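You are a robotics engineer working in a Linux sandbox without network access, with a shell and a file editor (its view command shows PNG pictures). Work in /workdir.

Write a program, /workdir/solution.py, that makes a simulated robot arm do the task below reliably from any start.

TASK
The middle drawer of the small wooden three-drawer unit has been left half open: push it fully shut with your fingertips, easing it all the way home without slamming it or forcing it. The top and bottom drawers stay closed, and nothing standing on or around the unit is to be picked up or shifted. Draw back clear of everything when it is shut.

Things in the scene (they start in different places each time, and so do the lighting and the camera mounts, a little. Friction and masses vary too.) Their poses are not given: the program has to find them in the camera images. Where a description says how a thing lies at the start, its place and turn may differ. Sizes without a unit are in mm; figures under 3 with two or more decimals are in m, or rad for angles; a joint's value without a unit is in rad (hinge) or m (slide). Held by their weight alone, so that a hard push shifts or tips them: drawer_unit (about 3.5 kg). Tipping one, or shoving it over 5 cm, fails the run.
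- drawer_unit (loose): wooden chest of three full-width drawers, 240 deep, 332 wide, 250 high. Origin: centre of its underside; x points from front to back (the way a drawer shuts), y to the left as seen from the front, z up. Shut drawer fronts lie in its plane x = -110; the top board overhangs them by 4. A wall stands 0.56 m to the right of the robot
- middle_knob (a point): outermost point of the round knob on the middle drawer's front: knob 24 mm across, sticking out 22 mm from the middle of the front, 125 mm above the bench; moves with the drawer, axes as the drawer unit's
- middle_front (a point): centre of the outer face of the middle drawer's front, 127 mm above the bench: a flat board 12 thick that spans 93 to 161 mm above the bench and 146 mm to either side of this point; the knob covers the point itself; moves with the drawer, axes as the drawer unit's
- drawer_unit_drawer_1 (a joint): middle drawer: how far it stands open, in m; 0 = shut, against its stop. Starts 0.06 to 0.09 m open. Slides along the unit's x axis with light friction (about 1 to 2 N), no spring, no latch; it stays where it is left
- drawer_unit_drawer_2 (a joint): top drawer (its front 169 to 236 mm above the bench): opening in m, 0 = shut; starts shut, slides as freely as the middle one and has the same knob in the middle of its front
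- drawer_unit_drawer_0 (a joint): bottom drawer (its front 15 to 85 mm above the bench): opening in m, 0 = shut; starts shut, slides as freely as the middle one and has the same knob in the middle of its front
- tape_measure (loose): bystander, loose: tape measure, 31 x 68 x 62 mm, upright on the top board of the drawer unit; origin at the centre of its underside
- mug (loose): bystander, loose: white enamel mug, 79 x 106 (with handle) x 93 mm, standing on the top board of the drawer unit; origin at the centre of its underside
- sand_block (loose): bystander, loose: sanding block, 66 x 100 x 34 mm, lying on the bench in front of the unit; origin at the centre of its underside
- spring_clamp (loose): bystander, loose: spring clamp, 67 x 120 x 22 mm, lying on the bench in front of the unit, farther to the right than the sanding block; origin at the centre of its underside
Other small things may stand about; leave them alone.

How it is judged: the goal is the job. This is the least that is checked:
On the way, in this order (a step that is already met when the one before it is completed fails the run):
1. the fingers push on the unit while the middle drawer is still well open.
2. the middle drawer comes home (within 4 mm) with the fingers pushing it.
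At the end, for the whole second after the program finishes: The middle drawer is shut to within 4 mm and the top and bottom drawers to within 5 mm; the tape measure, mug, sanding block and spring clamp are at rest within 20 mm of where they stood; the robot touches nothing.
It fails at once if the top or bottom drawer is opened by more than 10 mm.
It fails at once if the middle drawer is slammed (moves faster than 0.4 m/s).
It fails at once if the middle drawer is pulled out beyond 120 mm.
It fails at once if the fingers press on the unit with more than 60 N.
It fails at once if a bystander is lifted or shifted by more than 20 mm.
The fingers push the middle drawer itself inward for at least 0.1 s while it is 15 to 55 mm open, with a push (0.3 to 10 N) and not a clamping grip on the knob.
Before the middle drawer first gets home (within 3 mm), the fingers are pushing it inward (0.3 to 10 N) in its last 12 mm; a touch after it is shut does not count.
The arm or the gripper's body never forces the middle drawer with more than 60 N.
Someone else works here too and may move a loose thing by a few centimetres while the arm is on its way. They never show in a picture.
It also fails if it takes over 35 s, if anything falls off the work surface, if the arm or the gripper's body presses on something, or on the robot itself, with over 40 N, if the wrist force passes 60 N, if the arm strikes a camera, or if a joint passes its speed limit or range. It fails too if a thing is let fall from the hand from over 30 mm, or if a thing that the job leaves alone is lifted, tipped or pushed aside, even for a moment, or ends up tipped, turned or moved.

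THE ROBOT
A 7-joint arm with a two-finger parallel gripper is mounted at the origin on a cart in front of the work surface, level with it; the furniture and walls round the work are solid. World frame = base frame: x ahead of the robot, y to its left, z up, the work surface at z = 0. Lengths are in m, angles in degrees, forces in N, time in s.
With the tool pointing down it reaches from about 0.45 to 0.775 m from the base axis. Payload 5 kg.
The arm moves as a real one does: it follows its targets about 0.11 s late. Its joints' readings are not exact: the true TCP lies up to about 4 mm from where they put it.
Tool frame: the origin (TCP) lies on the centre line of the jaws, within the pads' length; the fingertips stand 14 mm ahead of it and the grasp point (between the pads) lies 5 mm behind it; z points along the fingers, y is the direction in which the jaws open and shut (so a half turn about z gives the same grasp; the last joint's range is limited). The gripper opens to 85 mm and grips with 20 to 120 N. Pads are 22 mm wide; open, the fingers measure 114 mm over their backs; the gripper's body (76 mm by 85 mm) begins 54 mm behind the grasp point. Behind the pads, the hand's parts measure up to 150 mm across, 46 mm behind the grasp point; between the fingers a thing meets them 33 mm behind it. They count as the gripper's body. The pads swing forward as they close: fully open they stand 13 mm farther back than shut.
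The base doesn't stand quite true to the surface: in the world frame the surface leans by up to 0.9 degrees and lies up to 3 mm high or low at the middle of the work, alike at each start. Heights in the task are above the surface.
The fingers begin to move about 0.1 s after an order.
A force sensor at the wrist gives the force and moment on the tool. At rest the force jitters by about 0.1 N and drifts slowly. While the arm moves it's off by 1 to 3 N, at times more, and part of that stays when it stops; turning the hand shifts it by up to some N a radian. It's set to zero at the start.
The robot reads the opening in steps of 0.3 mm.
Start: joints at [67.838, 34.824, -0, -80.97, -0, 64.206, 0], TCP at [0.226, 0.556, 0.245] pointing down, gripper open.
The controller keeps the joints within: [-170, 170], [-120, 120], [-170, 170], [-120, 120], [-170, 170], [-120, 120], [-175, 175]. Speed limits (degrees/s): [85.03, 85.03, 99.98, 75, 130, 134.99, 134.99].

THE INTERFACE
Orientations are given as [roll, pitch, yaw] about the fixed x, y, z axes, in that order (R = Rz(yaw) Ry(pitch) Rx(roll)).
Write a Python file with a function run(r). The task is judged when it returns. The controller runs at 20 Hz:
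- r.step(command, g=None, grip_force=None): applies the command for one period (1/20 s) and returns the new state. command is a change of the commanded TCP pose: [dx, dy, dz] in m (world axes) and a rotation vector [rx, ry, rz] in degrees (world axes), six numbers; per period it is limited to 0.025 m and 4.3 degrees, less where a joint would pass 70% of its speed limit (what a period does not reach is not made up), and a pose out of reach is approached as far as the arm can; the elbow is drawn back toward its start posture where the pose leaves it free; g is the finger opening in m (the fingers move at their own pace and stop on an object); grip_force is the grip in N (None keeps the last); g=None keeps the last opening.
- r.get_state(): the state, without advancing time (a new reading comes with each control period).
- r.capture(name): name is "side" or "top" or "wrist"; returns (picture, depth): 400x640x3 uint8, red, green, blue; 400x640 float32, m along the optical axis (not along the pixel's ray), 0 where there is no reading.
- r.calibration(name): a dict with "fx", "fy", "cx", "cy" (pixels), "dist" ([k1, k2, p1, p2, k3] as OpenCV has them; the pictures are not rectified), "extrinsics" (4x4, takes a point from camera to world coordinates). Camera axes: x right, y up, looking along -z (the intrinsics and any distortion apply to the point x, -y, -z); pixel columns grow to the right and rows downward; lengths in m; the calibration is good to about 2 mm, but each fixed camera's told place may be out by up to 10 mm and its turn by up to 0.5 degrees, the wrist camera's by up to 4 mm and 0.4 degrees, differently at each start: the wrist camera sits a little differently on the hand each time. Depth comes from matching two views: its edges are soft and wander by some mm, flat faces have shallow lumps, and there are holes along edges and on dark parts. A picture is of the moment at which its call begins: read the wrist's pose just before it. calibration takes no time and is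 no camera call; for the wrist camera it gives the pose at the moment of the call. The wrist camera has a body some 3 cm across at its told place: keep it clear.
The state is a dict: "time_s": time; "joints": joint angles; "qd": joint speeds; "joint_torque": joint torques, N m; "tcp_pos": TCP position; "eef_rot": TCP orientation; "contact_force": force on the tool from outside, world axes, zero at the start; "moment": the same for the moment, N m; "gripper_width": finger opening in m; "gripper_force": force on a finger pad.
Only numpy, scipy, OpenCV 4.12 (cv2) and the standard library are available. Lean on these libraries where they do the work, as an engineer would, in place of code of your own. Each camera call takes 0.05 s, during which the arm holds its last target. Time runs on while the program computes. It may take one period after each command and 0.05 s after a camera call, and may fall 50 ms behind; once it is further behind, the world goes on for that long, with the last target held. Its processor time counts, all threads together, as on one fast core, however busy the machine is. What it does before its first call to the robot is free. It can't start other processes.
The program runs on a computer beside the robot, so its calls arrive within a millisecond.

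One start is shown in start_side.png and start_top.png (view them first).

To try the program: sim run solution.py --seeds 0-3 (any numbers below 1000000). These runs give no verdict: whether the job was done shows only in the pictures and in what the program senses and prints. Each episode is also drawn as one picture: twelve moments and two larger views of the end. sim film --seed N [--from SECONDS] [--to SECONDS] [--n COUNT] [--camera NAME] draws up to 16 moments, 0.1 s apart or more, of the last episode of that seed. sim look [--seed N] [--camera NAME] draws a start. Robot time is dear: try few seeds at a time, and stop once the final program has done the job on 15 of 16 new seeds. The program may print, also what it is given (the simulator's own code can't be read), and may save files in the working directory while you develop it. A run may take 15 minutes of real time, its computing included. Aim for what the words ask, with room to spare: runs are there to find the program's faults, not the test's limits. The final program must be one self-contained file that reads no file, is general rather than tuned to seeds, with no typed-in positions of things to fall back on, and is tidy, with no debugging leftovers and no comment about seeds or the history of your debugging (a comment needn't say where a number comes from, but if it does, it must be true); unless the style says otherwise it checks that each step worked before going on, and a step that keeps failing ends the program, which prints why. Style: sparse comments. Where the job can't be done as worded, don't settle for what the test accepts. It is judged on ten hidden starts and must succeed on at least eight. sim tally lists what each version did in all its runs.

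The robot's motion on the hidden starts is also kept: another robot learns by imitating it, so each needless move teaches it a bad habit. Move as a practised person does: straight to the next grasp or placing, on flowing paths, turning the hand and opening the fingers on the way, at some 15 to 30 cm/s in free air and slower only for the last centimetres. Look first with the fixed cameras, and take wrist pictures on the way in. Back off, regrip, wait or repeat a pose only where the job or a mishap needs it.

View /workdir/start_side.png

View /workdir/start_top.png

```bash
cd /workdir; ls -la; sim --help; python3 -V; nproc
```

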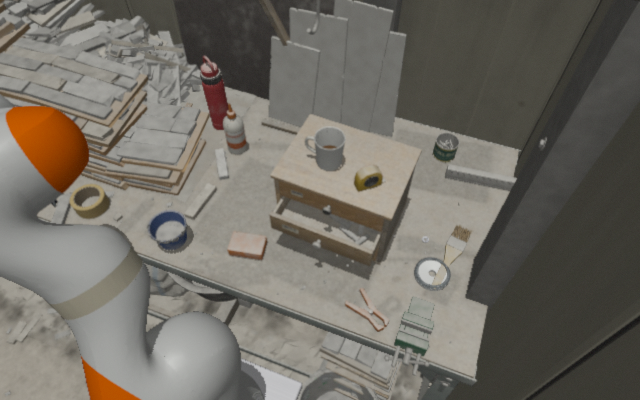

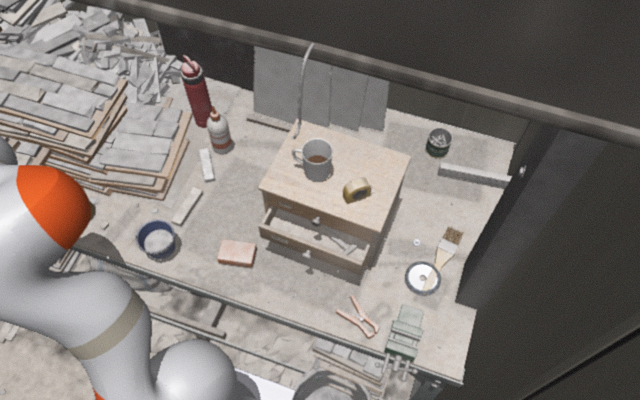

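```text
total 824
drwxr-xr-x  3 agent agent   4096 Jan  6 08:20 .
drwxr-xr-x 23 root  root    4096 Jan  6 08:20 ..
drwxr-xr-x  2 agent agent   4096 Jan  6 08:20 pics
-rw-r--r--  1 agent agent 364579 Jan  1  1970 start_side.png
-rw-r--r--  1 agent agent 461411 Jan  1  1970 start_top.png
usage: sim [-h] {run,look,film,tally} ...

positional arguments:
  {run,look,film,tally}

options:
  -h, --help            show this help message and exit
Python 3.13.15
4
```

```bash
cd /workdir; sim run --help; sim look --help; ls pics; mkdir -p data; cat > grab.py <<'E'
import numpy as np, pickle, time, glob
def run(r):
    d={'s':r.get_state()}
    for n in ('side','top','wrist'):
        d[n]=(r.calibration(n),)+tuple(r.capture(n))
    k=len(glob.glob('/workdir/data/g*.pkl'))
    pickle.dump(d,open('/workdir/data/g%d.pkl'%k,'wb'))
    np.set_printoptions(precision=4,suppress=True)
    print(k,d['s'])
    for n in ('side','top','wrist'): print(n,d[n][0])
E
sim run grab.py --seeds 0-0; ls data pics
```

```text
usage: sim run [-h] [--seeds SEEDS] [--film] program

positional arguments:
  program

options:
  -h, --help     show this help message and exit
  --seeds SEEDS
  --film
usage: sim look [-h] [--seed SEED] [--camera CAMERA]

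options:
  -h, --help       show this help message and exit
  --seed SEED
  --camera CAMERA
seed 0: ran (1.45 s)
  peaks (forces smoothed over 0.04 s; joint_speed as a share of its limit): {'wrist_N': 0.02, 'joint_speed': 0.0}
  printed:
    0 {'time_s': 0.0, 'joints': array([ 67.8365,  34.8234,   0.0033, -80.9697,  -0.    ,  64.2012,
             0.0032]), 'qd': array([-0.0454, -0.0175, -0.0377,  0.0028,  0.0208,  0.065 ,  0.0173]), 'joint_torque': array([  0.682 , -58.6988,  -0.0889,  23.7417,  -0.6057,   0.0346,
             0.0288]), 'tcp_pos': array([0.2263, 0.5557, 0.2453]), 'eef_rot': array([-179.9981,   -0.0057,   67.8359]), 'contact_force': array([0., 0., 0.]), 'moment': array([-0.0014, -0.0009, -0.0021]), 'gripper_force': 0.0, 'gripper_width': 0.08552599999999999}
    side {'fx': 481.75393695274255, 'fy': 481.75393695274255, 'cx': 324.07240576682887, 'cy': 200.0271631488731, 'dist': array([0.0428, 0.    , 0.    , 0.    , 0.    ]), 'extrinsics': array([[ 0.327 ,  0.763 , -0.5576, -0.1684],
           [-0.9449,  0.2539, -0.2066, -0.3339],
           [-0.0161,  0.5944,  0.804 ,  1.2157],
           [ 0.    ,  0.    ,  0.    ,  1.    ]])}
    top {'fx': 541.2422846329523, 'fy': 541.2422846329523, 'cx': 320.0646973797267, 'cy': 204.79278911843753, 'dist': array([0.0172, 0.    , 0.    , 0.    , 0.    ]), 'extrinsics': array([[ 0.3421,  0.8054, -0.4841, -0.109 ],
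           [-0.9397,  0.2948, -0.1735, -0.2893],
           [ 0.003 ,  0.5142,  0.8577,  1.4059],
           [ 0.    ,  0.    ,  0.    ,  1.    ]])}
    wrist {'fx': 290.019159085361, 'fy': 290.019159085361, 'cx': 319.4741428332222, 'cy': 199.66984744120523, 'dist': array([-0.0096,  0.    ,  0.    ,  0.    ,  0.    ]), 'extrinsics': array([[ 0.9265,  0.3584,  0.1147,  0.2476],
           [-0.3763,  0.8825,  0.2822,  0.6319],
           [-0.0001, -0.3046,  0.9525,  0.3749],
           [ 0.    ,  0.    ,  0.    ,  1.    ]])}
1 run
data:
g0.pkl

pics:
```

```bash
cd /workdir; for s in 1 2 3 4 5 6; do sim look --seed $s; done; ls pics; python3 -c "import matplotlib; print(matplotlib.__version__)"; cat > viz.py <<'E'
import numpy as np, cv2, pickle, sys
def cloud(c,dep):
    h,w=dep.shape
    u,v=np.meshgrid(np.arange(w),np.arange(h))
    K=np.array([[c['fx'],0,c['cx']],[0,c['fy'],c['cy']],[0,0,1]])
    n=cv2.undistortPoints(np.stack([u,v],-1).reshape(-1,1,2).astype(np.float32),K,np.array(c['dist'])).reshape(h,w,2)
    P=np.stack([n[...,0]*dep,-n[...,1]*dep,-dep],-1)
    T=np.array(c['extrinsics'])
    return P@T[:3,:3].T+T[:3,3]
if __name__=='__main__':
    d=pickle.load(open(sys.argv[1],'rb'))
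    rows=[]
    for n in ('side','top'):
        c,im,dep=d[n]; P=cloud(c,dep); m=(dep>0)&(P[...,2]>-.05)&(P[...,2]<.6)
        p=P[m]; col=im[m]; o=np.argsort(p[:,2]); p=p[o]; col=col[o]
        A=np.zeros((700,900,3),np.uint8);B=A.copy()
        r=((1.2-p[:,0])*700).astype(int); cc=((0.65-p[:,1])*700).astype(int)
        k=(r>=0)&(r<699)&(cc>=0)&(cc<899)
        hc=cv2.applyColorMap(np.clip(p[:,2]/.35*255,0,255).astype(np.uint8)[:,None],cv2.COLORMAP_TURBO)[:,0]
        for a in (0,1):
          for b in (0,1):
            A[r[k]+a,cc[k]+b]=col[k][:,::-1];B[r[k]+a,cc[k]+b]=hc[k]
        rows.append(np.hstack([A,B]))
    cv2.imwrite('v.png',np.vstack(rows))
    cv2.imwrite('w.png',np.vstack([np.hstack([d[n][1][...,::-1],cv2.applyColorMap(np.clip(d[n][2]/2*255,0,255).astype(np.uint8),cv2.COLORMAP_TURBO)]) for n in ('side','top','wrist')]))
E
python3 viz.py data/g0.pkl
```

View /workdir/v.png

View /workdir/w.png

```text
picture: /workdir/pics/look_1.png
picture: /workdir/pics/look_2.png
picture: /workdir/pics/look_3.png
picture: /workdir/pics/look_4.png
picture: /workdir/pics/look_5.png
picture: /workdir/pics/look_6.png
look_1.png
look_2.png
look_3.png
look_4.png
look_5.png
look_6.png
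Traceback (most recent call last):
  File "<string>", line 1, in <module>
    import matplotlib; print(matplotlib.__version__)
    ^^^^^^^^^^^^^^^^^
ModuleNotFoundError: No module named 'matplotlib'
```

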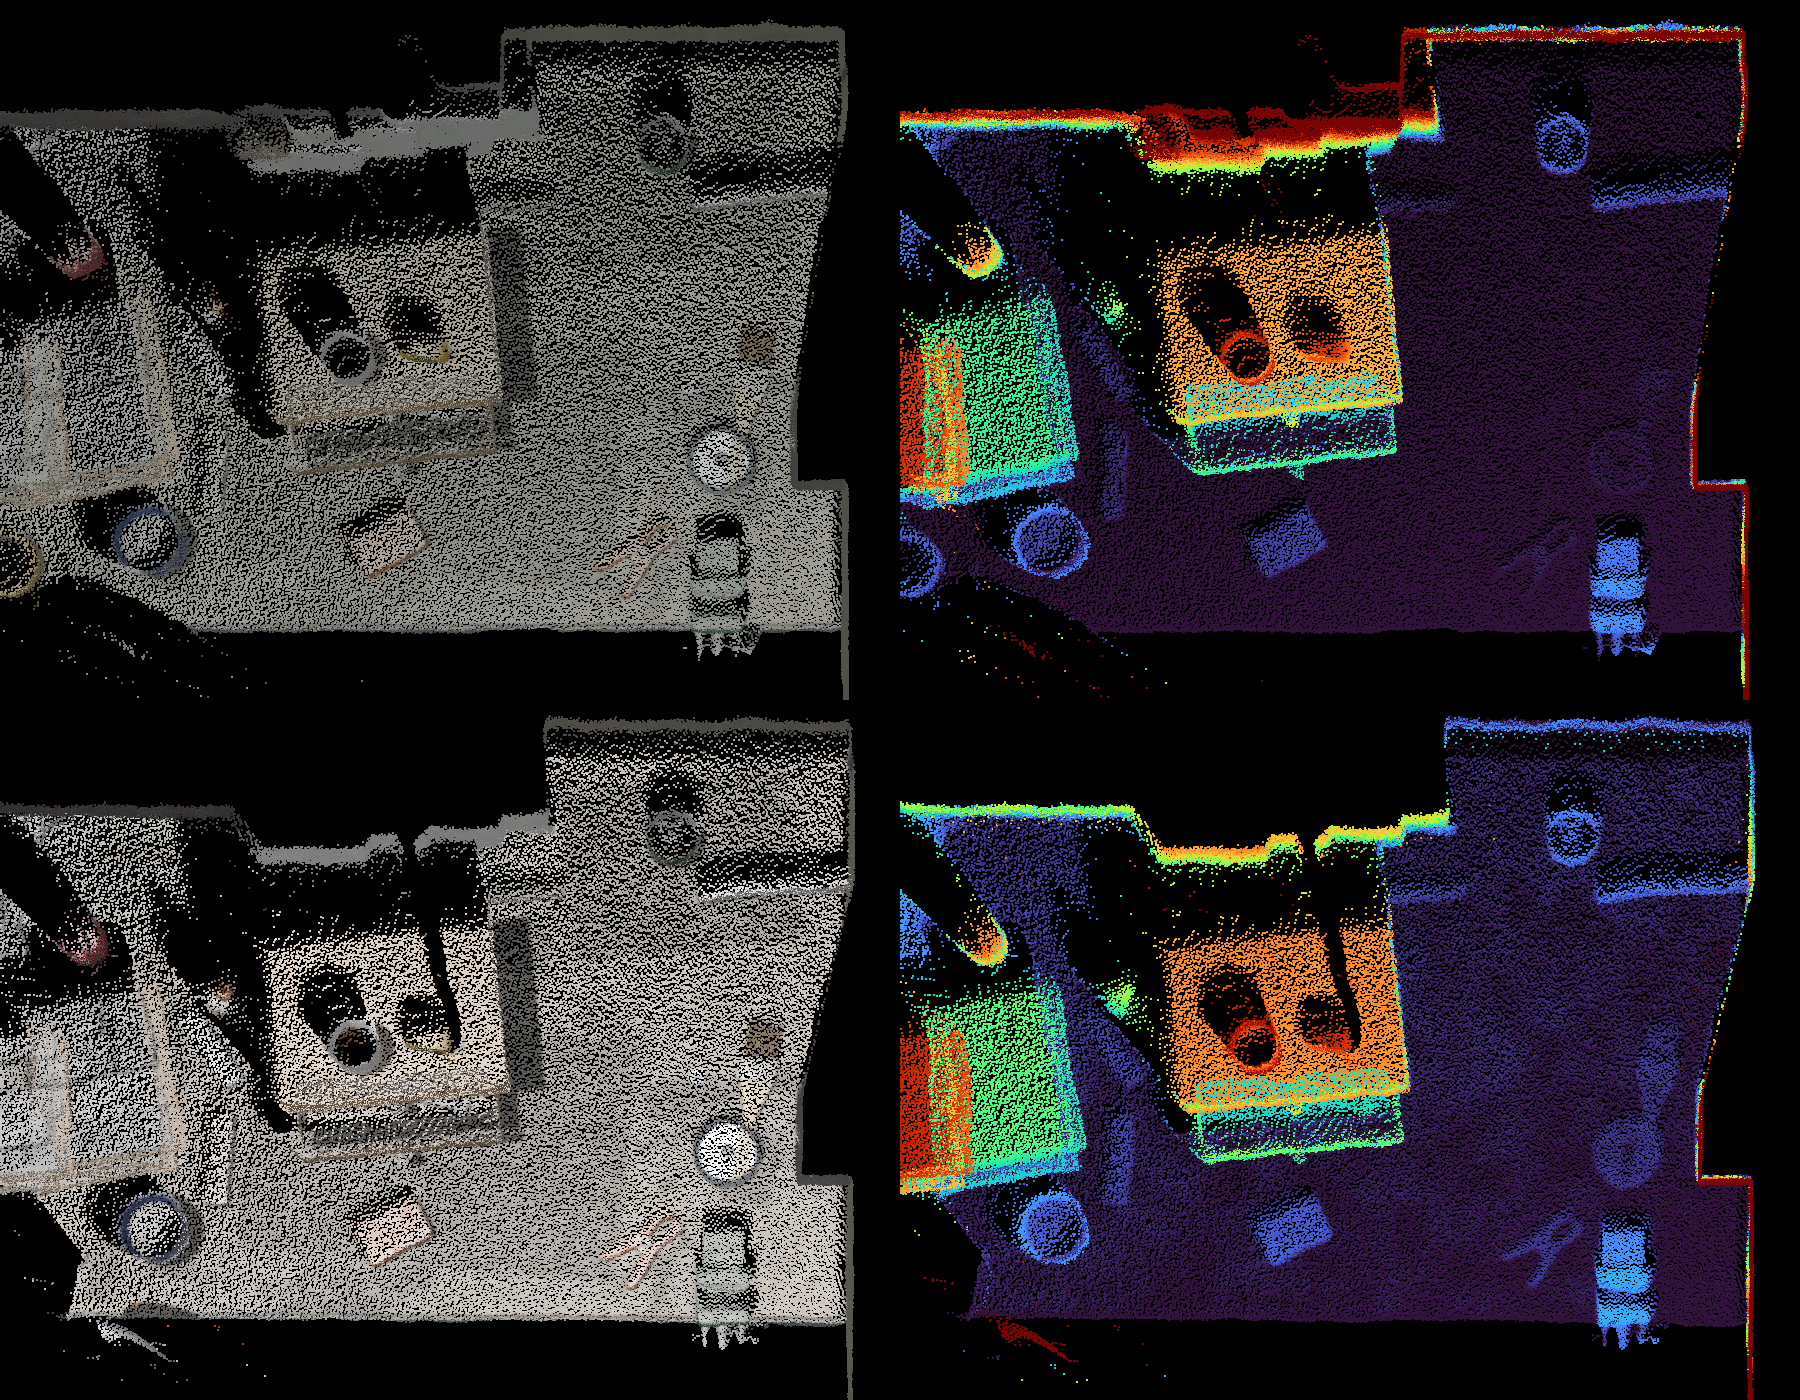

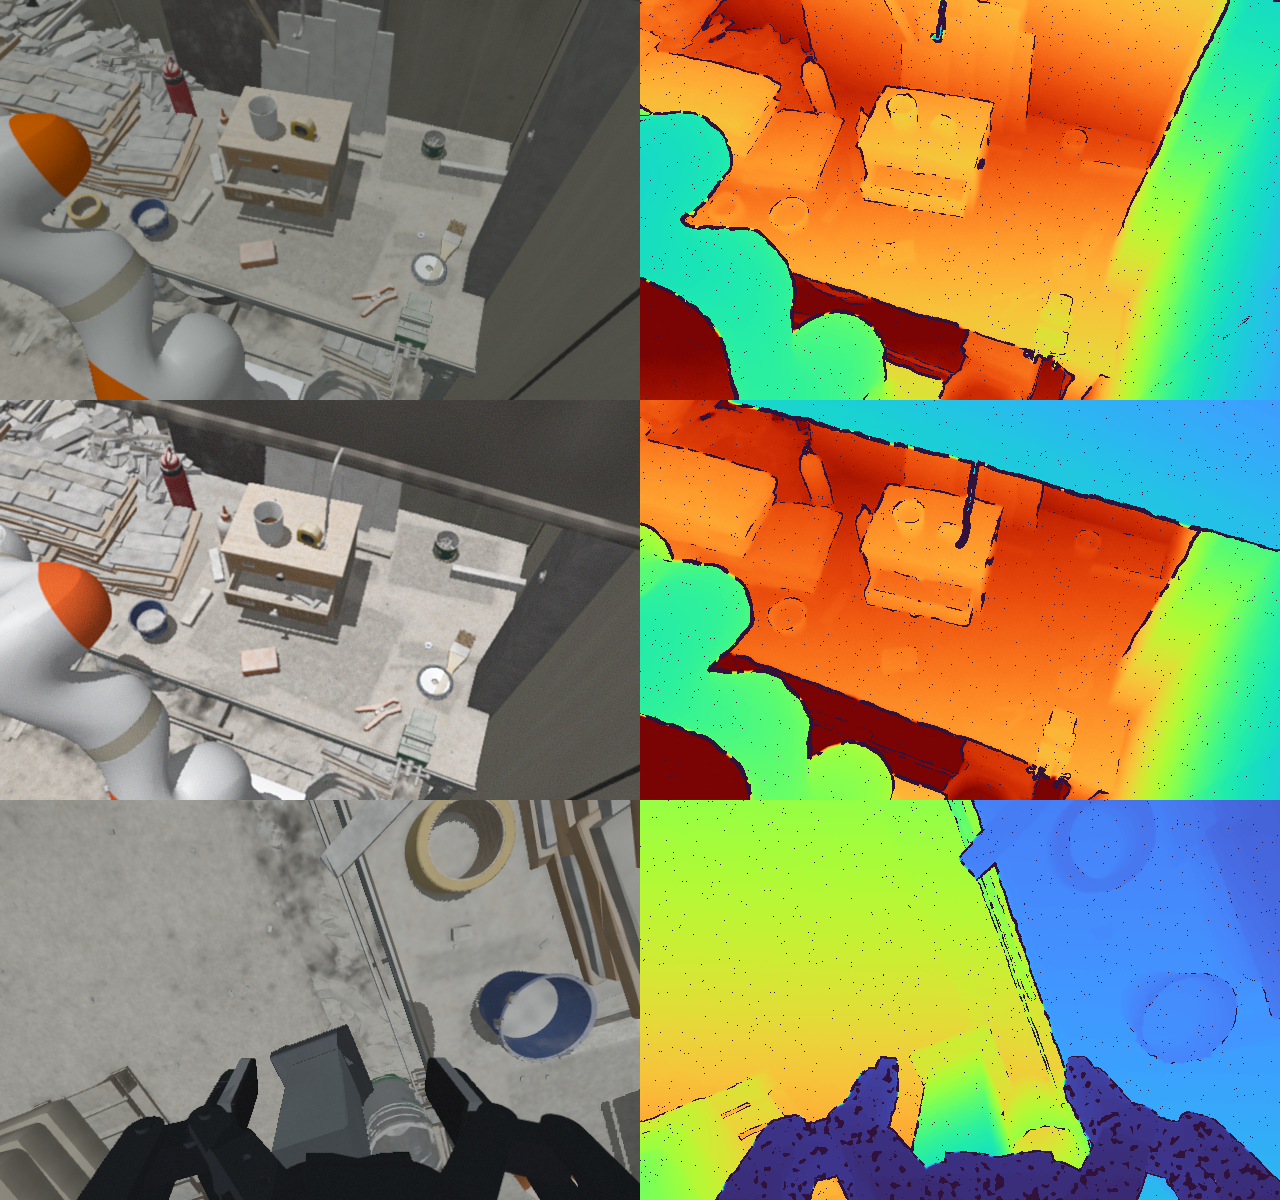

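```bash
cd /workdir; python3 -c "
import cv2,numpy as np
ims=[cv2.imread(f'pics/look_{i}.png') for i in range(1,7)]
print(ims[0].shape)
ims=[cv2.resize(i,(640,int(640*i.shape[0]/i.shape[1]))) if i.shape[1]<1000 else i for i in ims]
cv2.imwrite('v.png',np.vstack([np.hstack(ims[i:i+2]) for i in (0,2,4)]))"
```

View /workdir/v.png

```text
(400, 640, 3)
```

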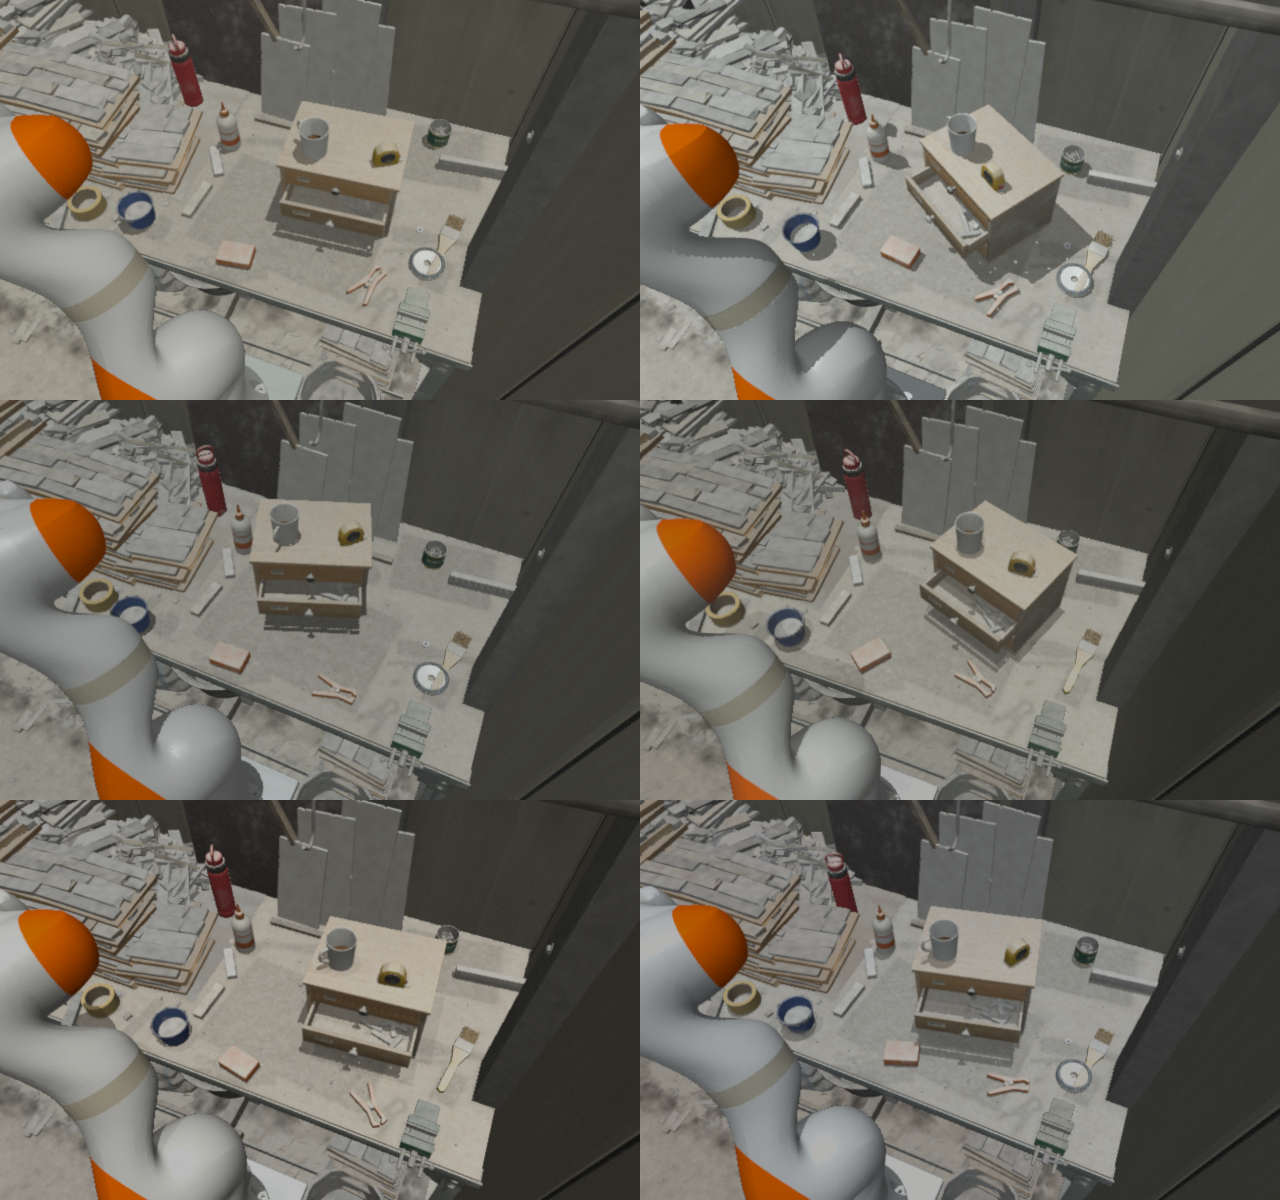

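```bash
cd /workdir; sed -i '/print(n,d/d; s/print(k,d\[.s.\])/print(k)/' grab.py; for s in 1 2 3 4 5 6; do sim run grab.py --seeds $s-$s | head -1; done; ls data
cat > t1.py <<'E'
import numpy as np, cv2, pickle, glob
from viz import cloud
np.set_printoptions(precision=4,suppress=True)
tiles=[]
for f in sorted(glob.glob('data/g*.pkl')):
    d=pickle.load(open(f,'rb'))
    for n in ('side','top'):
        c,im,dep=d[n]; P=cloud(c,dep)[dep>0]
        b=P[(abs(P[:,2])<.03)&(P[:,0]>.33)&(P[:,0]<.9)&(abs(P[:,1])<.4)]
        k=np.ones(len(b),bool)
        for t in (.012,.006,.004,.004):
            A=np.c_[b[:,:2]-[.6,0],np.ones(len(b))]; w=np.linalg.lstsq(A[k],b[k,2],rcond=None)[0]; k=abs(A@w-b[:,2])<t
        P[:,2]-=np.c_[P[:,:2]-[.6,0],np.ones(len(P))]@w
        t=P[(abs(P[:,2]-.25)<.008)&(P[:,0]>.4)&(P[:,0]<.95)&(abs(P[:,1])<.38)]
        G=np.zeros((300,300),np.uint8); ij=((t[:,:2]-[0,-.6])/.004).astype(int); G[ij[:,1],ij[:,0]]=1
        G=cv2.morphologyEx(G,cv2.MORPH_CLOSE,np.ones((3,3)));G=cv2.morphologyEx(G,cv2.MORPH_OPEN,np.ones((5,5)))
        _,L,S,_=cv2.connectedComponentsWithStats(G); m=L==1+S[1:,4].argmax()
        (cx,cy),(a,b_),ang=cv2.minAreaRect(np.argwhere(m)[:,::-1].astype(np.float32))
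        if a>b_: a,b_,ang=b_,a,ang-90
        ang=(ang+90)%180-90; C=np.array([cx*.004+.002,cy*.004-.598])
        print(f,n,'plane',w,'C',C,'size',round(a*4),round(b_*4),'yaw',round(ang,1))
        if n=='side':
            an=np.radians(ang);R=np.array([[np.cos(an),-np.sin(an)],[np.sin(an),np.cos(an)]])
            Q=np.c_[(P[:,:2]-C)@R,P[:,2]]; Q=Q[(abs(Q[:,0]+.05)<.22)&(abs(Q[:,1])<.2)&(Q[:,2]>-.01)&(Q[:,2]<.38)]
            I=np.zeros((400,440,3),np.uint8); Q=Q[abs(Q[:,1])<.14]
            I[(385-Q[:,2]*1000).astype(int),((Q[:,0]+.27)*1000).astype(int)]=255; tiles.append(I)
tiles.append(tiles[0]*0)
cv2.imwrite('v.png',np.vstack([np.hstack(tiles[:4]),np.hstack(tiles[4:8])]))
E
python3 t1.py
```

View /workdir/v.png

```text
seed 1: ran (1.45 s)
seed 2: ran (1.45 s)
seed 3: ran (1.45 s)
seed 4: ran (1.45 s)
seed 5: ran (1.45 s)
seed 6: ran (1.45 s)
g0.pkl
g1.pkl
g2.pkl
g3.pkl
g4.pkl
g5.pkl
g6.pkl
data/g0.pkl side plane [ 0.0092  0.0097 -0.0085] C [0.7329 0.1079] size 254 333 yaw 5.4
data/g0.pkl top plane [0.0147 0.0051 0.0048] C [0.7464 0.0994] size 251 330 yaw 5.8
data/g1.pkl side plane [ 0.015   0.0035 -0.0042] C [ 0.7043 -0.097 ] size 254 328 yaw 3.2
data/g1.pkl top plane [0.013  0.0113 0.0008] C [ 0.6978 -0.0797] size 250 322 yaw 4.6
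data/g2.pkl side plane [0.0198 0.0102 0.01  ] C [ 0.7016 -0.0637] size 250 338 yaw -32.6
data/g2.pkl top plane [0.0177 0.0062 0.0073] C [ 0.7061 -0.0747] size 251 338 yaw -32.9
data/g3.pkl side plane [ 0.0172 -0.0033  0.0027] C [0.7264 0.0526] size 254 330 yaw 20.3
data/g3.pkl top plane [ 0.0129 -0.0001  0.0038] C [0.7244 0.0488] size 252 326 yaw 20.9
data/g4.pkl side plane [ 0.0131  0.0102 -0.0031] C [ 0.7305 -0.127 ] size 253 332 yaw -20.9
data/g4.pkl top plane [ 0.0095  0.0073 -0.0106] C [ 0.7315 -0.1296] size 253 331 yaw -20.9
data/g5.pkl side plane [0.0174 0.0084 0.0079] C [ 0.675 -0.139] size 252 327 yaw 4.6
data/g5.pkl top plane [ 0.0148  0.0055 -0.0024] C [ 0.6769 -0.1485] size 247 324 yaw 3.7
data/g6.pkl side plane [0.0232 0.0046 0.016 ] C [ 0.7036 -0.0269] size 251 323 yaw 12.0
data/g6.pkl top plane [0.0171 0.     0.0019] C [ 0.7052 -0.0302] size 255 327 yaw 12.1
```

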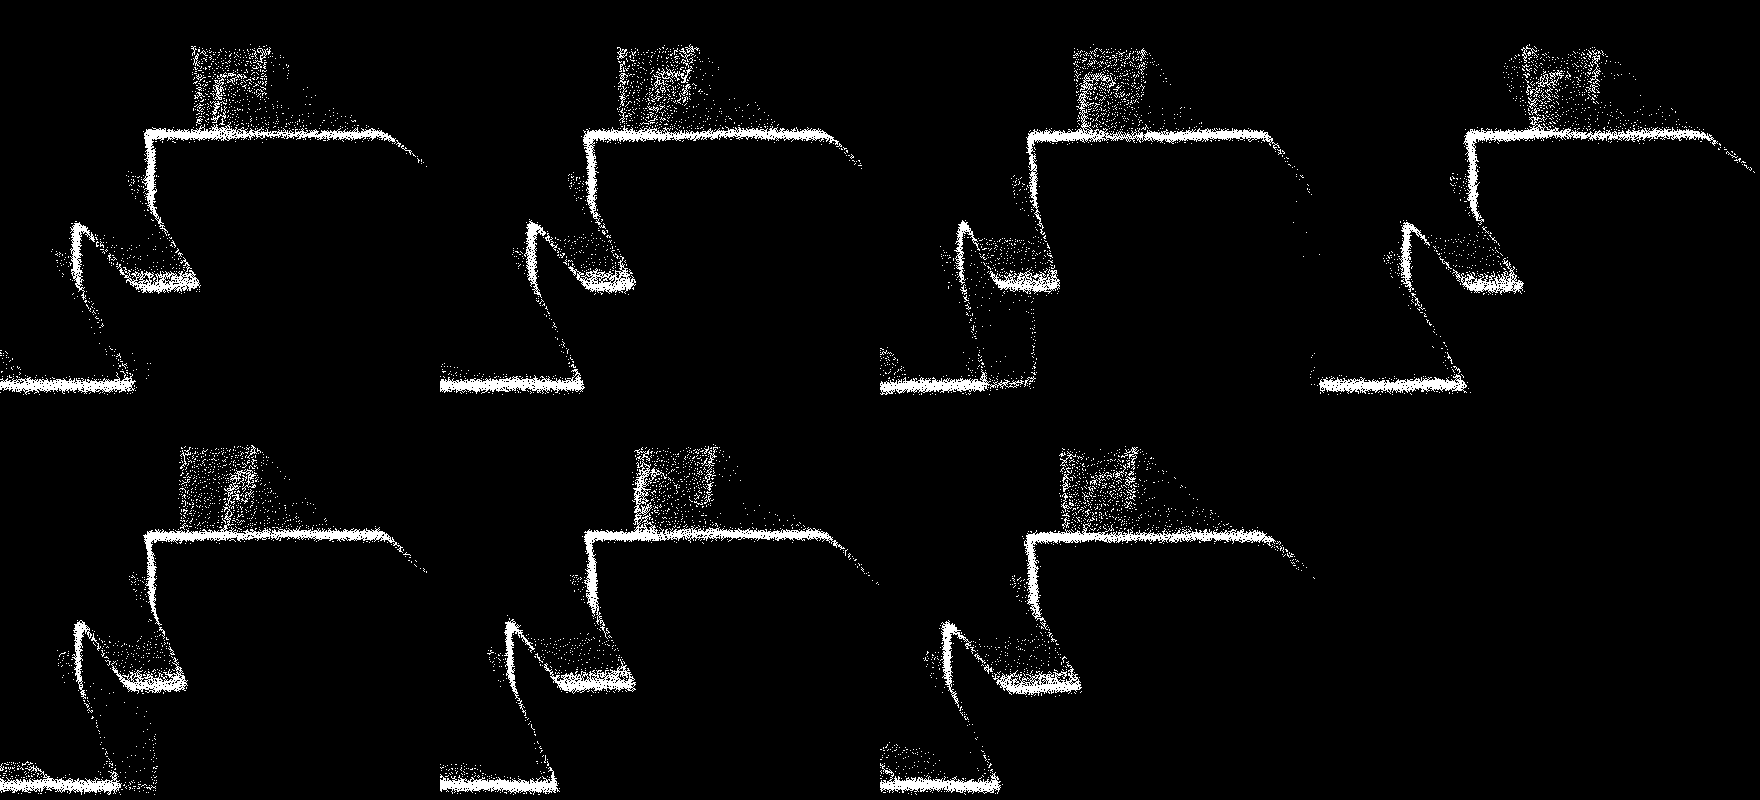

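```bash
cd /workdir; cat > solution.py <<'E'
"""Push the middle drawer of the three-drawer unit shut with the fingertips."""
from dataclasses import dataclass, replace

import cv2
import numpy as np
from scipy.spatial.transform import Rotation

DT = 0.05
LAG = 0.11

# Drawer unit
TOP_HEIGHT, TOP_DEPTH, TOP_WIDTH = 0.250, 0.240, 0.332
UPPER_BAND = (0.195, 0.232)
MIDDLE_BAND = (0.112, 0.150)

# Arm and hand
SHOULDER = np.array([0.0, 0.0, 0.36])
WRIST = np.array([0.0, 0.0, -0.2855])
TIP = np.array([0.011, 0.0, 0.014])  # leading edge of the shut fingertips
MIN_REACH = 0.432  # shoulder to wrist with the elbow just short of its limit
FINGER_GAP = 0.003

# Push
PUSH_HEIGHT = 0.133
PUSH_OFFSET = 0.060
STANDOFF = 0.035
TILT = np.radians(40)
PUSH_SPEED, CREEP_SPEED = 0.06, 0.006
CREEP_ZONE = 0.005
OVERTRAVEL = 0.012
STOP_FORCE, JAM_FORCE = 3.0, 9.0
SHUT_TOLERANCE = 0.003
RETREAT = 0.09

CELL = 0.004
GRID_X = np.arange(0.40, 1.00, CELL)
GRID_Y = np.arange(-0.48, 0.48, CELL)


class Failure(Exception):
    pass


def smooth(s):
    s = np.clip(s, 0.0, 1.0)
    return s * s * (3 - 2 * s)


@dataclass(frozen=True)
class Unit:
    """Frame on the bench below the middle of the shut fronts, x the way a drawer shuts."""
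    xy: np.ndarray
    yaw: float

    @property
    def axes(self):
        c, s = np.cos(self.yaw), np.sin(self.yaw)
        return np.array([[c, -s, 0], [s, c, 0], [0, 0, 1]])

    def world(self, p):
        return np.asarray(p) @ self.axes.T + [*self.xy, 0]

    def local(self, p):
        return (p - [*self.xy, 0]) @ self.axes

    def moved(self, x=0.0, y=0.0, yaw=0.0):
        return Unit(self.world([x, y, 0])[:2], self.yaw + yaw)


class Camera:
    STRIDE = 2

    def __init__(self, r, name):
        self.r, self.name = r, name
        c = r.calibration(name)
        self.matrix = np.array([[c["fx"], 0, c["cx"]], [0, c["fy"], c["cy"]], [0, 0, 1]])
        self.dist = np.asarray(c["dist"], float)
        pixels = np.mgrid[0:400:self.STRIDE, 0:640:self.STRIDE][::-1].reshape(2, -1).T
        n = cv2.undistortPoints(pixels[:, None].astype(float), self.matrix, self.dist)[:, 0]
        self.rays = np.c_[n[:, 0], -n[:, 1], -np.ones(len(n))]
        self.pose = np.array(c["extrinsics"], float)

    def capture(self):
        self.depth = self.r.capture(self.name)[1]

    def points(self):
        d = self.depth[::self.STRIDE, ::self.STRIDE].ravel()
        return (self.rays[d > 0] * d[d > 0, None]) @ self.pose[:3, :3].T + self.pose[:3, 3]


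class WristCamera(Camera):
    def capture(self):
        self.pose = np.array(self.r.calibration(self.name)["extrinsics"], float)
        super().capture()


class FixedCamera(Camera):
    def level(self):
        """Correct the camera's pose so that the bench lies at z = 0."""
        p = self.points()
        p = p[(abs(p[:, 2]) < 0.035) & (abs(p[:, 0] - 0.62) < 0.28) & (abs(p[:, 1]) < 0.4)]
        if len(p) < 500:
            raise Failure(f"the {self.name} camera does not see the bench")
        centre = np.median(p, axis=0)
        a = np.c_[p[:, :2] - centre[:2], np.ones(len(p))]
        w = np.array([0, 0, centre[2]])
        for tolerance in (0.012, 0.006, 0.004):
            near = abs(a @ w - p[:, 2]) < tolerance
            w = np.linalg.lstsq(a[near], p[near, 2], rcond=None)[0]
        turn = Rotation.from_rotvec([-w[1], w[0], 0]).as_matrix()
        self.pose[:3, :3] = turn @ self.pose[:3, :3]
        self.pose[:3, 3] = turn @ (self.pose[:3, 3] - [*centre[:2], w[2]]) + [*centre[:2], 0]

        x, y = np.meshgrid(GRID_X, GRID_Y)
        cells = np.stack([x, y, np.full_like(x, TOP_HEIGHT)], -1)
        q = (cells - self.pose[:3, 3]) @ self.pose[:3, :3] * [1, -1, -1]
        self.cell_depth = q[..., 2]
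        n = (q[..., :2] / q[..., 2:]).astype(np.float32)
        scale = 1 + self.dist[0] * (n ** 2).sum(-1, keepdims=True)
        self.cell_pixel = (n * scale * np.diag(self.matrix)[:2] + self.matrix[:2, 2]).astype(np.float32)

    def find_top(self, yaws):
        """Fit the top board's rectangle; hidden cells count neither for it nor against it."""
        d = cv2.remap(self.depth, self.cell_pixel, None, cv2.INTER_NEAREST)
        gap = d - self.cell_depth
        evidence = (abs(gap) < 0.01).astype(np.float32) - (gap >= 0.01)
        size = (round(TOP_DEPTH / CELL) | 1, round(TOP_WIDTH / CELL) | 1)
        h, w = evidence.shape
        best = (-1.0, None)
        for yaw in yaws:
            warp = cv2.getRotationMatrix2D((w / 2, h / 2), np.degrees(yaw), 1)
            score = cv2.blur(cv2.warpAffine(evidence, warp, (w, h)), size, borderType=cv2.BORDER_CONSTANT)
            _, peak, _, at = cv2.minMaxLoc(score)
            if peak > best[0]:
                xy = cv2.invertAffineTransform(warp) @ [*at, 1] * CELL + [GRID_X[0], GRID_Y[0]]
                best = (peak, Unit(xy, yaw).moved(x=-TOP_DEPTH / 2))
        return best[1] if best[0] > 0.3 else None


def face_points(local, band, low, high):
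    """Points of the densest upright face across the unit, within a height band and an x range."""
    x, y, z = local.T
    p = local[(z > band[0]) & (z < band[1]) & (abs(y) > 0.02) & (abs(y) < 0.13) & (x > low) & (x < high)]
    if len(p) < 20:
        return None
    xs = np.sort(p[:, 0])
    count = np.searchsorted(xs, xs + 0.008) - np.arange(len(xs))
    p = p[abs(p[:, 0] - xs[count.argmax()] - 0.004) < 0.007]
    return p if len(p) >= 20 else None


def face_position(local, band, low, high):
    p = face_points(local, band, low, high)
    return None if p is None else float(np.median(p[:, 0]))


def survey(camera):
    """The unit's frame and the middle drawer's opening as one fixed camera sees them."""
    camera.level()
    unit = camera.find_top(np.radians(np.arange(-60, 61, 4)))
    if unit is None:
        return None
    unit = camera.board = camera.find_top(unit.yaw + np.radians(np.arange(-3, 3.1, 0.5)))
    points = camera.points()
    face = face_position(unit.local(points), UPPER_BAND, -0.02, 0.03)
    if face is None:
        return None
    unit = camera.unit = unit.moved(x=face)
    front = face_position(unit.local(points), MIDDLE_BAND, -0.125, -0.03)
    return None if front is None else (unit, -front)


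def hand_rotation(yaw, lean, tilt):
    """Fingers down, tilted toward the drawer, then leant sideways about the line of the push."""
    return Rotation.from_euler("ZXY", [yaw, -lean, -tilt]) * Rotation.from_euler("x", np.pi)


def reach(tip, rotation):
    return np.linalg.norm(tip + rotation.apply(WRIST - TIP) - SHOULDER, axis=-1)


class Stroke:
    """The line of the push beside the knob. The elbow cannot fold far enough to point the hand
    straight at the drawer, so the hand leans to one side and tilts up as it advances."""

    def __init__(self, unit, opening, side=None):
        self.start = -opening - STANDOFF
        self.side = side or max((1, -1), key=lambda s: reach(
            unit.world([-opening, s * PUSH_OFFSET, PUSH_HEIGHT]), hand_rotation(unit.yaw, s * 0.4, TILT)))
        for lean in np.radians(np.arange(20, 46, 2.5)):
            self.lean = self.side * lean
            self.tilts = [self.steepest(unit, x) for x in (self.start, 0.0)]
            if self.tilts[0] > np.radians(15) and self.tilts[1] > np.radians(38):
                break

    def tip(self, unit, x):
        return unit.world([x, self.side * PUSH_OFFSET, PUSH_HEIGHT])

    def steepest(self, unit, x):
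        tilts = np.linspace(0, TILT, 81)
        angles = np.c_[np.full(81, unit.yaw), np.full(81, -self.lean), -tilts]
        rotations = Rotation.from_euler("ZXY", angles) * Rotation.from_euler("x", np.pi)
        return tilts[reach(self.tip(unit, x), rotations) > MIN_REACH + 0.004].max(initial=0.0)

    def tilt(self, x):
        return np.interp(x, [self.start, 0.0], self.tilts)


def approach_pose(s, start, goal):
    """Tip position and hand angles a share s of the way along an arc that comes down to the goal."""
    (p0, a0), (p3, a3) = start, goal
    way = (p3 - p0) * [1, 1, 0]
    p1 = p0 + 0.35 * way
    p2 = p3 - 0.08 * way + [0, 0, 0.13]
    tip = (1 - s) ** 3 * p0 + 3 * s * (1 - s) ** 2 * p1 + 3 * s * s * (1 - s) * p2 + s ** 3 * p3
    angles = a0 + (a3 - a0) * [1 - (1 - s) ** 1.5, s, s * s]
    wrist = tip + hand_rotation(*angles).apply(WRIST - TIP) - SHOULDER
    shortfall = 0.004 * np.logaddexp(0, (MIN_REACH - np.linalg.norm(wrist)) / 0.004)
    return tip + wrist / np.linalg.norm(wrist) * shortfall * (1 - s ** 20), angles
E
cat > off.py <<'E'
import numpy as np, pickle, glob, time
from solution import *
np.set_printoptions(precision=3,suppress=True,linewidth=160)
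class Fake:
    def __init__(s,d): s.d=d
    def calibration(s,n): return s.d[n][0]
    def capture(s,n): return s.d[n][1:]
if __name__=='__main__':
  for f in sorted(glob.glob('data/g*.pkl')):
    r=Fake(pickle.load(open(f,'rb')))
    for n in ('side','top'):
        t=time.time();c=FixedCamera(r,n);t1=time.time();c.capture();u,o=survey(c);t2=time.time()
        print(f,n,u.xy,round(np.degrees(u.yaw),1),round(o,4),c.board.xy,round(t1-t,3),round(t2-t1,3))
E
python3 off.py
cat > kin.py <<'E'
import numpy as np
from solution import *
from scipy.spatial.transform import Rotation as Ro
np.set_printoptions(precision=3,suppress=True,linewidth=170)
AX=np.array([[0,0,1],[0,1,0],[0,0,1],[0,-1,0],[0,0,1],[0,1,0],[0,0,1]],float)
OFF=[.36,0,.42,0,.4,0,.2855]
Q0=np.radians([67.838,34.824,0,-80.97,0,64.206,0])
def rot(a,q):
    c,s=np.cos(q),np.sin(q)
    if a[2]: return np.array([[c,-s,0],[s,c,0],[0,0,1]])
    s*=a[1]; return np.array([[c,0,s],[0,1,0],[-s,0,c]])
def fk(q):
    R=np.eye(3);p=np.zeros(3);A=[];P=[]
    for i in range(7):
        A.append(R@AX[i]);P.append(p.copy());R=R@rot(AX[i],q[i]);p=p+R[:,2]*OFF[i]
    A=np.array(A);P=np.array(P)
    return p,R@np.diag([-1,1,-1.])@np.diag([1,-1,-1.])@np.diag([1,1,1]),np.vstack([np.cross(A,p-P).T,A.T])
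def ik(q,p,R,k=0.05):
    for it in range(4):
        p0,R0,J=fk(q);e=np.r_[p-p0,Ro.from_matrix(R@R0.T).as_rotvec()]
        Jp=J.T@np.linalg.inv(J@J.T+1e-5*np.eye(6));q=q+Jp@e
        if it==0:
            g=np.zeros(7);g[2]=-q[2];q=q+(np.eye(7)-Jp@J)@g*k
    return q
def boxd(p,lo,hi): return np.linalg.norm(np.maximum(np.maximum(np.array(lo)-p,p-np.array(hi)),0),axis=-1)
body=np.array([[x,y,z] for x,y in [(.038,.02),(.038,-.02),(.02,.0425),(.02,-.0425),(-.038,0)] for z in (-.059,-.09,-.13)]+[[x,y,-.051] for x in(-.02,.02) for y in(-.07,.07)]+[[.02,y,-.028] for y in(-.035,.035)])
tips=np.array([[x,y,.014] for x in(-.011,.011) for y in(-.012,.012)])
def clear(u,o,tip,R):
    t=tip-R@TIP
    def d(P,drawer=True):
        L=u.local(t+P@R.T)
        D=[boxd(L,[0,-.166,0],[.24,.166,.25]),boxd(L,[-.004,-.166,.238],[.24,.166,.25]),boxd(L,[.015,-.15,.25],[.2,.15,.345]),boxd(L,[-.022,-.012,.19],[0,.012,.215]),boxd(L,[-o-.022,-.012,.113],[-o,.012,.137]),boxd(L,[-o,-.146,.093],[0,.146,.161])]
        return np.min(D)
    return d(tips),d(body),d(np.array([[.079,0,-.13]]))-.015,d(np.array([WRIST]))-.085
if __name__=='__main__':
    print(fk(Q0)[0],Ro.from_matrix(fk(Q0)[1]).as_euler('xyz',degrees=True))
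    for cx in (.665,.74):
      for cy in (-.15,-.06,0,.06,.13):
        for yaw in (-35,-12,0,12,30):
            u=Unit(np.array([cx,cy]),np.radians(yaw)).moved(x=-.115);o=.09
            S=Stroke(u,o);a0=np.array([Q0[0],0,0]);p0=fk(Q0)[0]+hand_rotation(*a0).apply(TIP)
            goal=(S.tip(u,S.start),np.array([u.yaw,S.lean,S.tilts[0]]));q=Q0.copy();Q=[];C=[];C2=[];P=[]
            for s in smooth(np.linspace(0,1,65)):
                tip,a=approach_pose(s,(p0,a0),goal);R=hand_rotation(*a).as_matrix();q=ik(q,tip-R@TIP,R);Q.append(q);C.append(clear(u,o,tip,R));P.append(tip)
            for x in np.linspace(S.start,0,40):
                tip=S.tip(u,x);R=hand_rotation(u.yaw,S.lean,S.tilt(x)).as_matrix();q=ik(q,tip-R@TIP,R);Q.append(q);C2.append(clear(u,min(o,-x),tip,R))
            Q=np.degrees(Q);v=(abs(np.diff(Q,axis=0))/.05/[85,85,100,75,130,135,135]).max(0)
            print(cx,cy,yaw,'lean',round(np.degrees(S.lean)),np.degrees(S.tilts).round(),'app',(np.min(C,0)*1000).round(),'push',(np.min(C2,0)[1:]*1000).round(),'q4',Q[:,3].min().round(),'q6',abs(Q[:,5]).min().round(),'q5,7',abs(Q[:,[4,6]]).max(0).round(),'v',v.max().round(2),v.argmax()+1,'vmax',(np.linalg.norm(np.diff(P,axis=0),axis=1).max()*20).round(2))
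E
python3 kin.py
```

```text
data/g0.pkl side [0.616 0.097] 5.0 0.0756 [0.611 0.097] 0.007 0.034
data/g0.pkl top [0.632 0.089] 6.0 0.0741 [0.626 0.089] 0.005 0.019
data/g1.pkl side [ 0.589 -0.101] 4.5 0.0613 [ 0.584 -0.101] 0.006 0.018
data/g1.pkl top [ 0.582 -0.088] 5.5 0.0614 [ 0.576 -0.088] 0.005 0.016
data/g2.pkl side [ 0.605 -0.002] -32.0 0.0725 [0.601 0.   ] 0.005 0.016
data/g2.pkl top [ 0.612 -0.009] -33.5 0.076 [ 0.609 -0.007] 0.004 0.018
data/g3.pkl side [0.619 0.012] 21.0 0.0671 [0.615 0.01 ] 0.005 0.017
data/g3.pkl top [0.617 0.007] 21.0 0.0682 [0.612 0.005] 0.005 0.017
data/g4.pkl side [ 0.623 -0.082] -21.0 0.0736 [ 0.618 -0.08 ] 0.005 0.016
data/g4.pkl top [ 0.623 -0.082] -21.5 0.0739 [ 0.621 -0.081] 0.005 0.017
data/g5.pkl side [ 0.561 -0.147] 4.5 0.0832 [ 0.555 -0.148] 0.005 0.016
data/g5.pkl top [ 0.565 -0.154] 4.0 0.0845 [ 0.558 -0.154] 0.005 0.017
data/g6.pkl side [ 0.594 -0.052] 12.5 0.0875 [ 0.589 -0.053] 0.005 0.016
data/g6.pkl top [ 0.593 -0.052] 12.5 0.0873 [ 0.589 -0.053] 0.005 0.016
[0.226 0.556 0.245] [180.      0.     67.838]
0.665 -0.15 -35 lean 20 [40. 40.] app [ 35.  55. 124. 212.] push [ 13.  31. 131.] q4 -115.0 q6 35.0 q5,7 [ 61. 100.] v 0.33 4 vmax 0.34
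0.665 -0.15 -12 lean -42 [16. 38.] app [ 35.  33.  75. 134.] push [  7.  17. 118.] q4 -117.0 q6 50.0 q5,7 [91. 97.] v 0.77 1 vmax 0.5
0.665 -0.15 0 lean -20 [20. 40.] app [ 35.  41.  85. 167.] push [ 10.  31. 131.] q4 -116.0 q6 35.0 q5,7 [ 82. 106.] v 0.74 1 vmax 0.53
0.665 -0.15 12 lean -20 [40. 40.] app [ 33.  54.  72. 162.] push [ 13.  31. 131.] q4 -116.0 q6 48.0 q5,7 [ 68. 113.] v 0.85 1 vmax 0.58
0.665 -0.15 30 lean -20 [40. 40.] app [ 25.  42.  42. 125.] push [ 13.  31. 131.] q4 -116.0 q6 52.0 q5,7 [ 52. 107.] v 0.86 1 vmax 0.58
0.665 -0.06 -35 lean 20 [40. 40.] app [ 35.  55. 124. 212.] push [ 13.  31. 131.] q4 -107.0 q6 45.0 q5,7 [53. 99.] v 0.29 7 vmax 0.29
0.665 -0.06 -12 lean 32 [17. 40.] app [ 35.  39.  84. 162.] push [  8.  23. 123.] q4 -116.0 q6 34.0 q5,7 [79. 99.] v 0.33 4 vmax 0.32
0.665 -0.06 0 lean -35 [16. 38.] app [ 35.  38.  75. 139.] push [  8.  19. 120.] q4 -116.0 q6 45.0 q5,7 [86. 99.] v 0.69 1 vmax 0.45
0.665 -0.06 12 lean -20 [25. 40.] app [ 34.  44.  66. 158.] push [ 13.  31. 131.] q4 -116.0 q6 39.0 q5,7 [ 76. 105.] v 0.71 1 vmax 0.48
0.665 -0.06 30 lean -20 [40. 40.] app [ 27.  42.  40. 128.] push [ 13.  31. 131.] q4 -116.0 q6 52.0 q5,7 [ 57. 110.] v 0.79 1 vmax 0.51
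0.665 0 -35 lean 20 [40. 40.] app [ 35.  55. 124. 212.] push [ 13.  31. 131.] q4 -100.0 q6 51.0 q5,7 [48. 97.] v 0.31 7 vmax 0.27
0.665 0 -12 lean 20 [16. 39.] app [ 35.  38.  84. 153.] push [  7.  29. 127.] q4 -116.0 q6 23.0 q5,7 [ 70. 101.] v 0.3 4 vmax 0.29
0.665 0 0 lean 45 [13. 36.] app [ 35.  28.  70. 154.] push [  5.  10. 111.] q4 -116.0 q6 44.0 q5,7 [81. 92.] v 0.32 4 vmax 0.31
0.665 0 12 lean -20 [16. 39.] app [ 35.  38.  67. 151.] push [  7.  29. 127.] q4 -116.0 q6 33.0 q5,7 [ 81. 106.] v 0.62 1 vmax 0.42
0.665 0 30 lean -20 [40. 40.] app [ 29.  46.  42. 131.] push [ 13.  31. 131.] q4 -116.0 q6 51.0 q5,7 [ 62. 112.] v 0.74 1 vmax 0.47
0.665 0.06 -35 lean 20 [40. 40.] app [ 35.  55. 124. 212.] push [ 13.  31. 131.] q4 -94.0 q6 56.0 q5,7 [44. 96.] v 0.32 7 vmax 0.24
0.665 0.06 -12 lean 20 [25. 40.] app [ 35.  45. 110. 193.] push [ 13.  31. 131.] q4 -116.0 q6 31.0 q5,7 [ 67. 100.] v 0.27 4 vmax 0.26
0.665 0.06 0 lean 35 [16. 38.] app [ 35.  38.  81. 160.] push [  8.  19. 120.] q4 -116.0 q6 37.0 q5,7 [80. 97.] v 0.29 4 vmax 0.28
0.665 0.06 12 lean -32 [17. 40.] app [ 35.  38.  71. 142.] push [  8.  23. 123.] q4 -116.0 q6 43.0 q5,7 [ 85. 101.] v 0.6 1 vmax 0.38
0.665 0.06 30 lean -20 [40. 40.] app [ 30.  53.  45. 136.] push [ 13.  31. 131.] q4 -116.0 q6 47.0 q5,7 [ 67. 114.] v 0.69 1 vmax 0.43
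0.665 0.13 -35 lean 20 [40. 40.] app [ 35.  55. 124. 212.] push [ 13.  31. 131.] q4 -88.0 q6 62.0 q5,7 [41. 95.] v 0.33 7 vmax 0.21
0.665 0.13 -12 lean 20 [40. 40.] app [ 35.  55. 124. 212.] push [ 13.  31. 131.] q4 -115.0 q6 38.0 q5,7 [ 61. 102.] v 0.35 7 vmax 0.22
0.665 0.13 0 lean 20 [17. 40.] app [ 35.  39.  88. 159.] push [  8.  31. 131.] q4 -116.0 q6 22.0 q5,7 [ 75. 104.] v 0.27 5 vmax 0.24
0.665 0.13 12 lean -45 [16. 39.] app [ 35.  32.  73. 128.] push [  8.  19. 120.] q4 -116.0 q6 51.0 q5,7 [90. 97.] v 0.57 1 vmax 0.33
0.665 0.13 30 lean -20 [31. 40.] app [ 31.  48.  53. 141.] push [ 13.  31. 131.] q4 -116.0 q6 41.0 q5,7 [ 73. 102.] v 0.59 1 vmax 0.38
0.74 -0.15 -35 lean 20 [40. 40.] app [ 35.  55. 124. 212.] push [ 13.  31. 131.] q4 -105.0 q6 36.0 q5,7 [53. 89.] v 0.29 4 vmax 0.36
0.74 -0.15 -12 lean 20 [20. 40.] app [ 35.  41.  95. 170.] push [ 10.  31. 131.] q4 -116.0 q6 0.0 q5,7 [53. 75.] v 0.37 4 vmax 0.38
0.74 -0.15 0 lean -20 [34. 40.] app [ 35.  51. 119. 206.] push [ 13.  31. 131.] q4 -116.0 q6 35.0 q5,7 [80. 99.] v 0.74 1 vmax 0.51
0.74 -0.15 12 lean -20 [40. 40.] app [ 33.  55. 119. 194.] push [ 13.  31. 131.] q4 -116.0 q6 47.0 q5,7 [ 68. 105.] v 0.8 1 vmax 0.53
0.74 -0.15 30 lean -20 [40. 40.] app [ 28.  52.  58. 142.] push [ 13.  31. 131.] q4 -116.0 q6 53.0 q5,7 [51. 99.] v 0.84 1 vmax 0.54
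0.74 -0.06 -35 lean 20 [40. 40.] app [ 35.  55. 124. 212.] push [ 13.  31. 131.] q4 -98.0 q6 46.0 q5,7 [48. 89.] v 0.26 7 vmax 0.32
0.74 -0.06 -12 lean 20 [25. 40.] app [ 35.  45. 110. 194.] push [ 13.  31. 131.] q4 -116.0 q6 15.0 q5,7 [70. 93.] v 0.31 4 vmax 0.34
0.74 -0.06 0 lean -20 [22. 40.] app [ 35.  42. 100. 177.] push [ 11.  31. 131.] q4 -116.0 q6 27.0 q5,7 [ 93. 104.] v 0.62 1 vmax 0.43
0.74 -0.06 12 lean -20 [40. 40.] app [ 34.  55. 115. 196.] push [ 13.  31. 131.] q4 -116.0 q6 41.0 q5,7 [ 77. 110.] v 0.72 1 vmax 0.47
0.74 -0.06 30 lean -20 [40. 40.] app [ 30.  53.  65. 149.] push [ 13.  31. 131.] q4 -115.0 q6 52.0 q5,7 [ 55. 102.] v 0.77 1 vmax 0.49
0.74 0 -35 lean 20 [40. 40.] app [ 35.  55. 124. 212.] push [ 13.  31. 131.] q4 -93.0 q6 52.0 q5,7 [45. 89.] v 0.27 7 vmax 0.29
0.74 0 -12 lean 20 [32. 40.] app [ 35.  49. 117. 203.] push [ 13.  31. 131.] q4 -116.0 q6 25.0 q5,7 [67. 92.] v 0.28 7 vmax 0.31
0.74 0 0 lean 20 [16. 40.] app [ 35.  38.  85. 155.] push [  8.  31. 131.] q4 -116.0 q6 0.0 q5,7 [57. 78.] v 0.34 3 vmax 0.33
0.74 0 12 lean -20 [32. 40.] app [ 35.  49. 117. 196.] push [ 13.  31. 131.] q4 -116.0 q6 35.0 q5,7 [80. 98.] v 0.64 1 vmax 0.42
0.74 0 30 lean -20 [40. 40.] app [ 32.  53.  70. 154.] push [ 13.  31. 131.] q4 -114.0 q6 52.0 q5,7 [ 59. 103.] v 0.72 1 vmax 0.46
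0.74 0.06 -35 lean 20 [40. 40.] app [ 35.  55. 124. 212.] push [ 13.  31. 131.] q4 -89.0 q6 59.0 q5,7 [42. 89.] v 0.29 7 vmax 0.27
0.74 0.06 -12 lean 20 [40. 40.] app [ 35.  55. 124. 212.] push [ 13.  31. 131.] q4 -115.0 q6 27.0 q5,7 [63. 96.] v 0.36 7 vmax 0.28
0.74 0.06 0 lean 20 [22. 40.] app [ 35.  42. 100. 179.] push [ 11.  31. 131.] q4 -116.0 q6 7.0 q5,7 [71. 95.] v 0.28 4 vmax 0.3
0.74 0.06 12 lean -20 [25. 40.] app [ 35.  45. 110. 185.] push [ 13.  31. 131.] q4 -116.0 q6 29.0 q5,7 [ 87. 101.] v 0.57 1 vmax 0.39
0.74 0.06 30 lean -20 [40. 40.] app [ 33.  54.  76. 159.] push [ 13.  31. 131.] q4 -113.0 q6 48.0 q5,7 [ 63. 104.] v 0.68 1 vmax 0.43
0.74 0.13 -35 lean 20 [40. 40.] app [ 35.  55. 124. 212.] push [ 13.  31. 131.] q4 -84.0 q6 63.0 q5,7 [40. 88.] v 0.3 7 vmax 0.24
0.74 0.13 -12 lean 20 [40. 40.] app [ 35.  55. 124. 212.] push [ 13.  31. 131.] q4 -107.0 q6 35.0 q5,7 [56. 92.] v 0.31 7 vmax 0.25
0.74 0.13 0 lean 20 [30. 40.] app [ 35.  49. 116. 202.] push [ 13.  31. 131.] q4 -116.0 q6 23.0 q5,7 [69. 92.] v 0.29 7 vmax 0.26
0.74 0.13 12 lean -20 [20. 40.] app [ 35.  41.  97. 172.] push [ 10.  31. 131.] q4 -116.0 q6 23.0 q5,7 [ 98. 107.] v 0.5 1 vmax 0.35
0.74 0.13 30 lean -20 [40. 40.] app [ 34.  54.  84. 166.] push [ 13.  31. 131.] q4 -111.0 q6 43.0 q5,7 [ 69. 106.] v 0.62 1 vmax 0.39
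```

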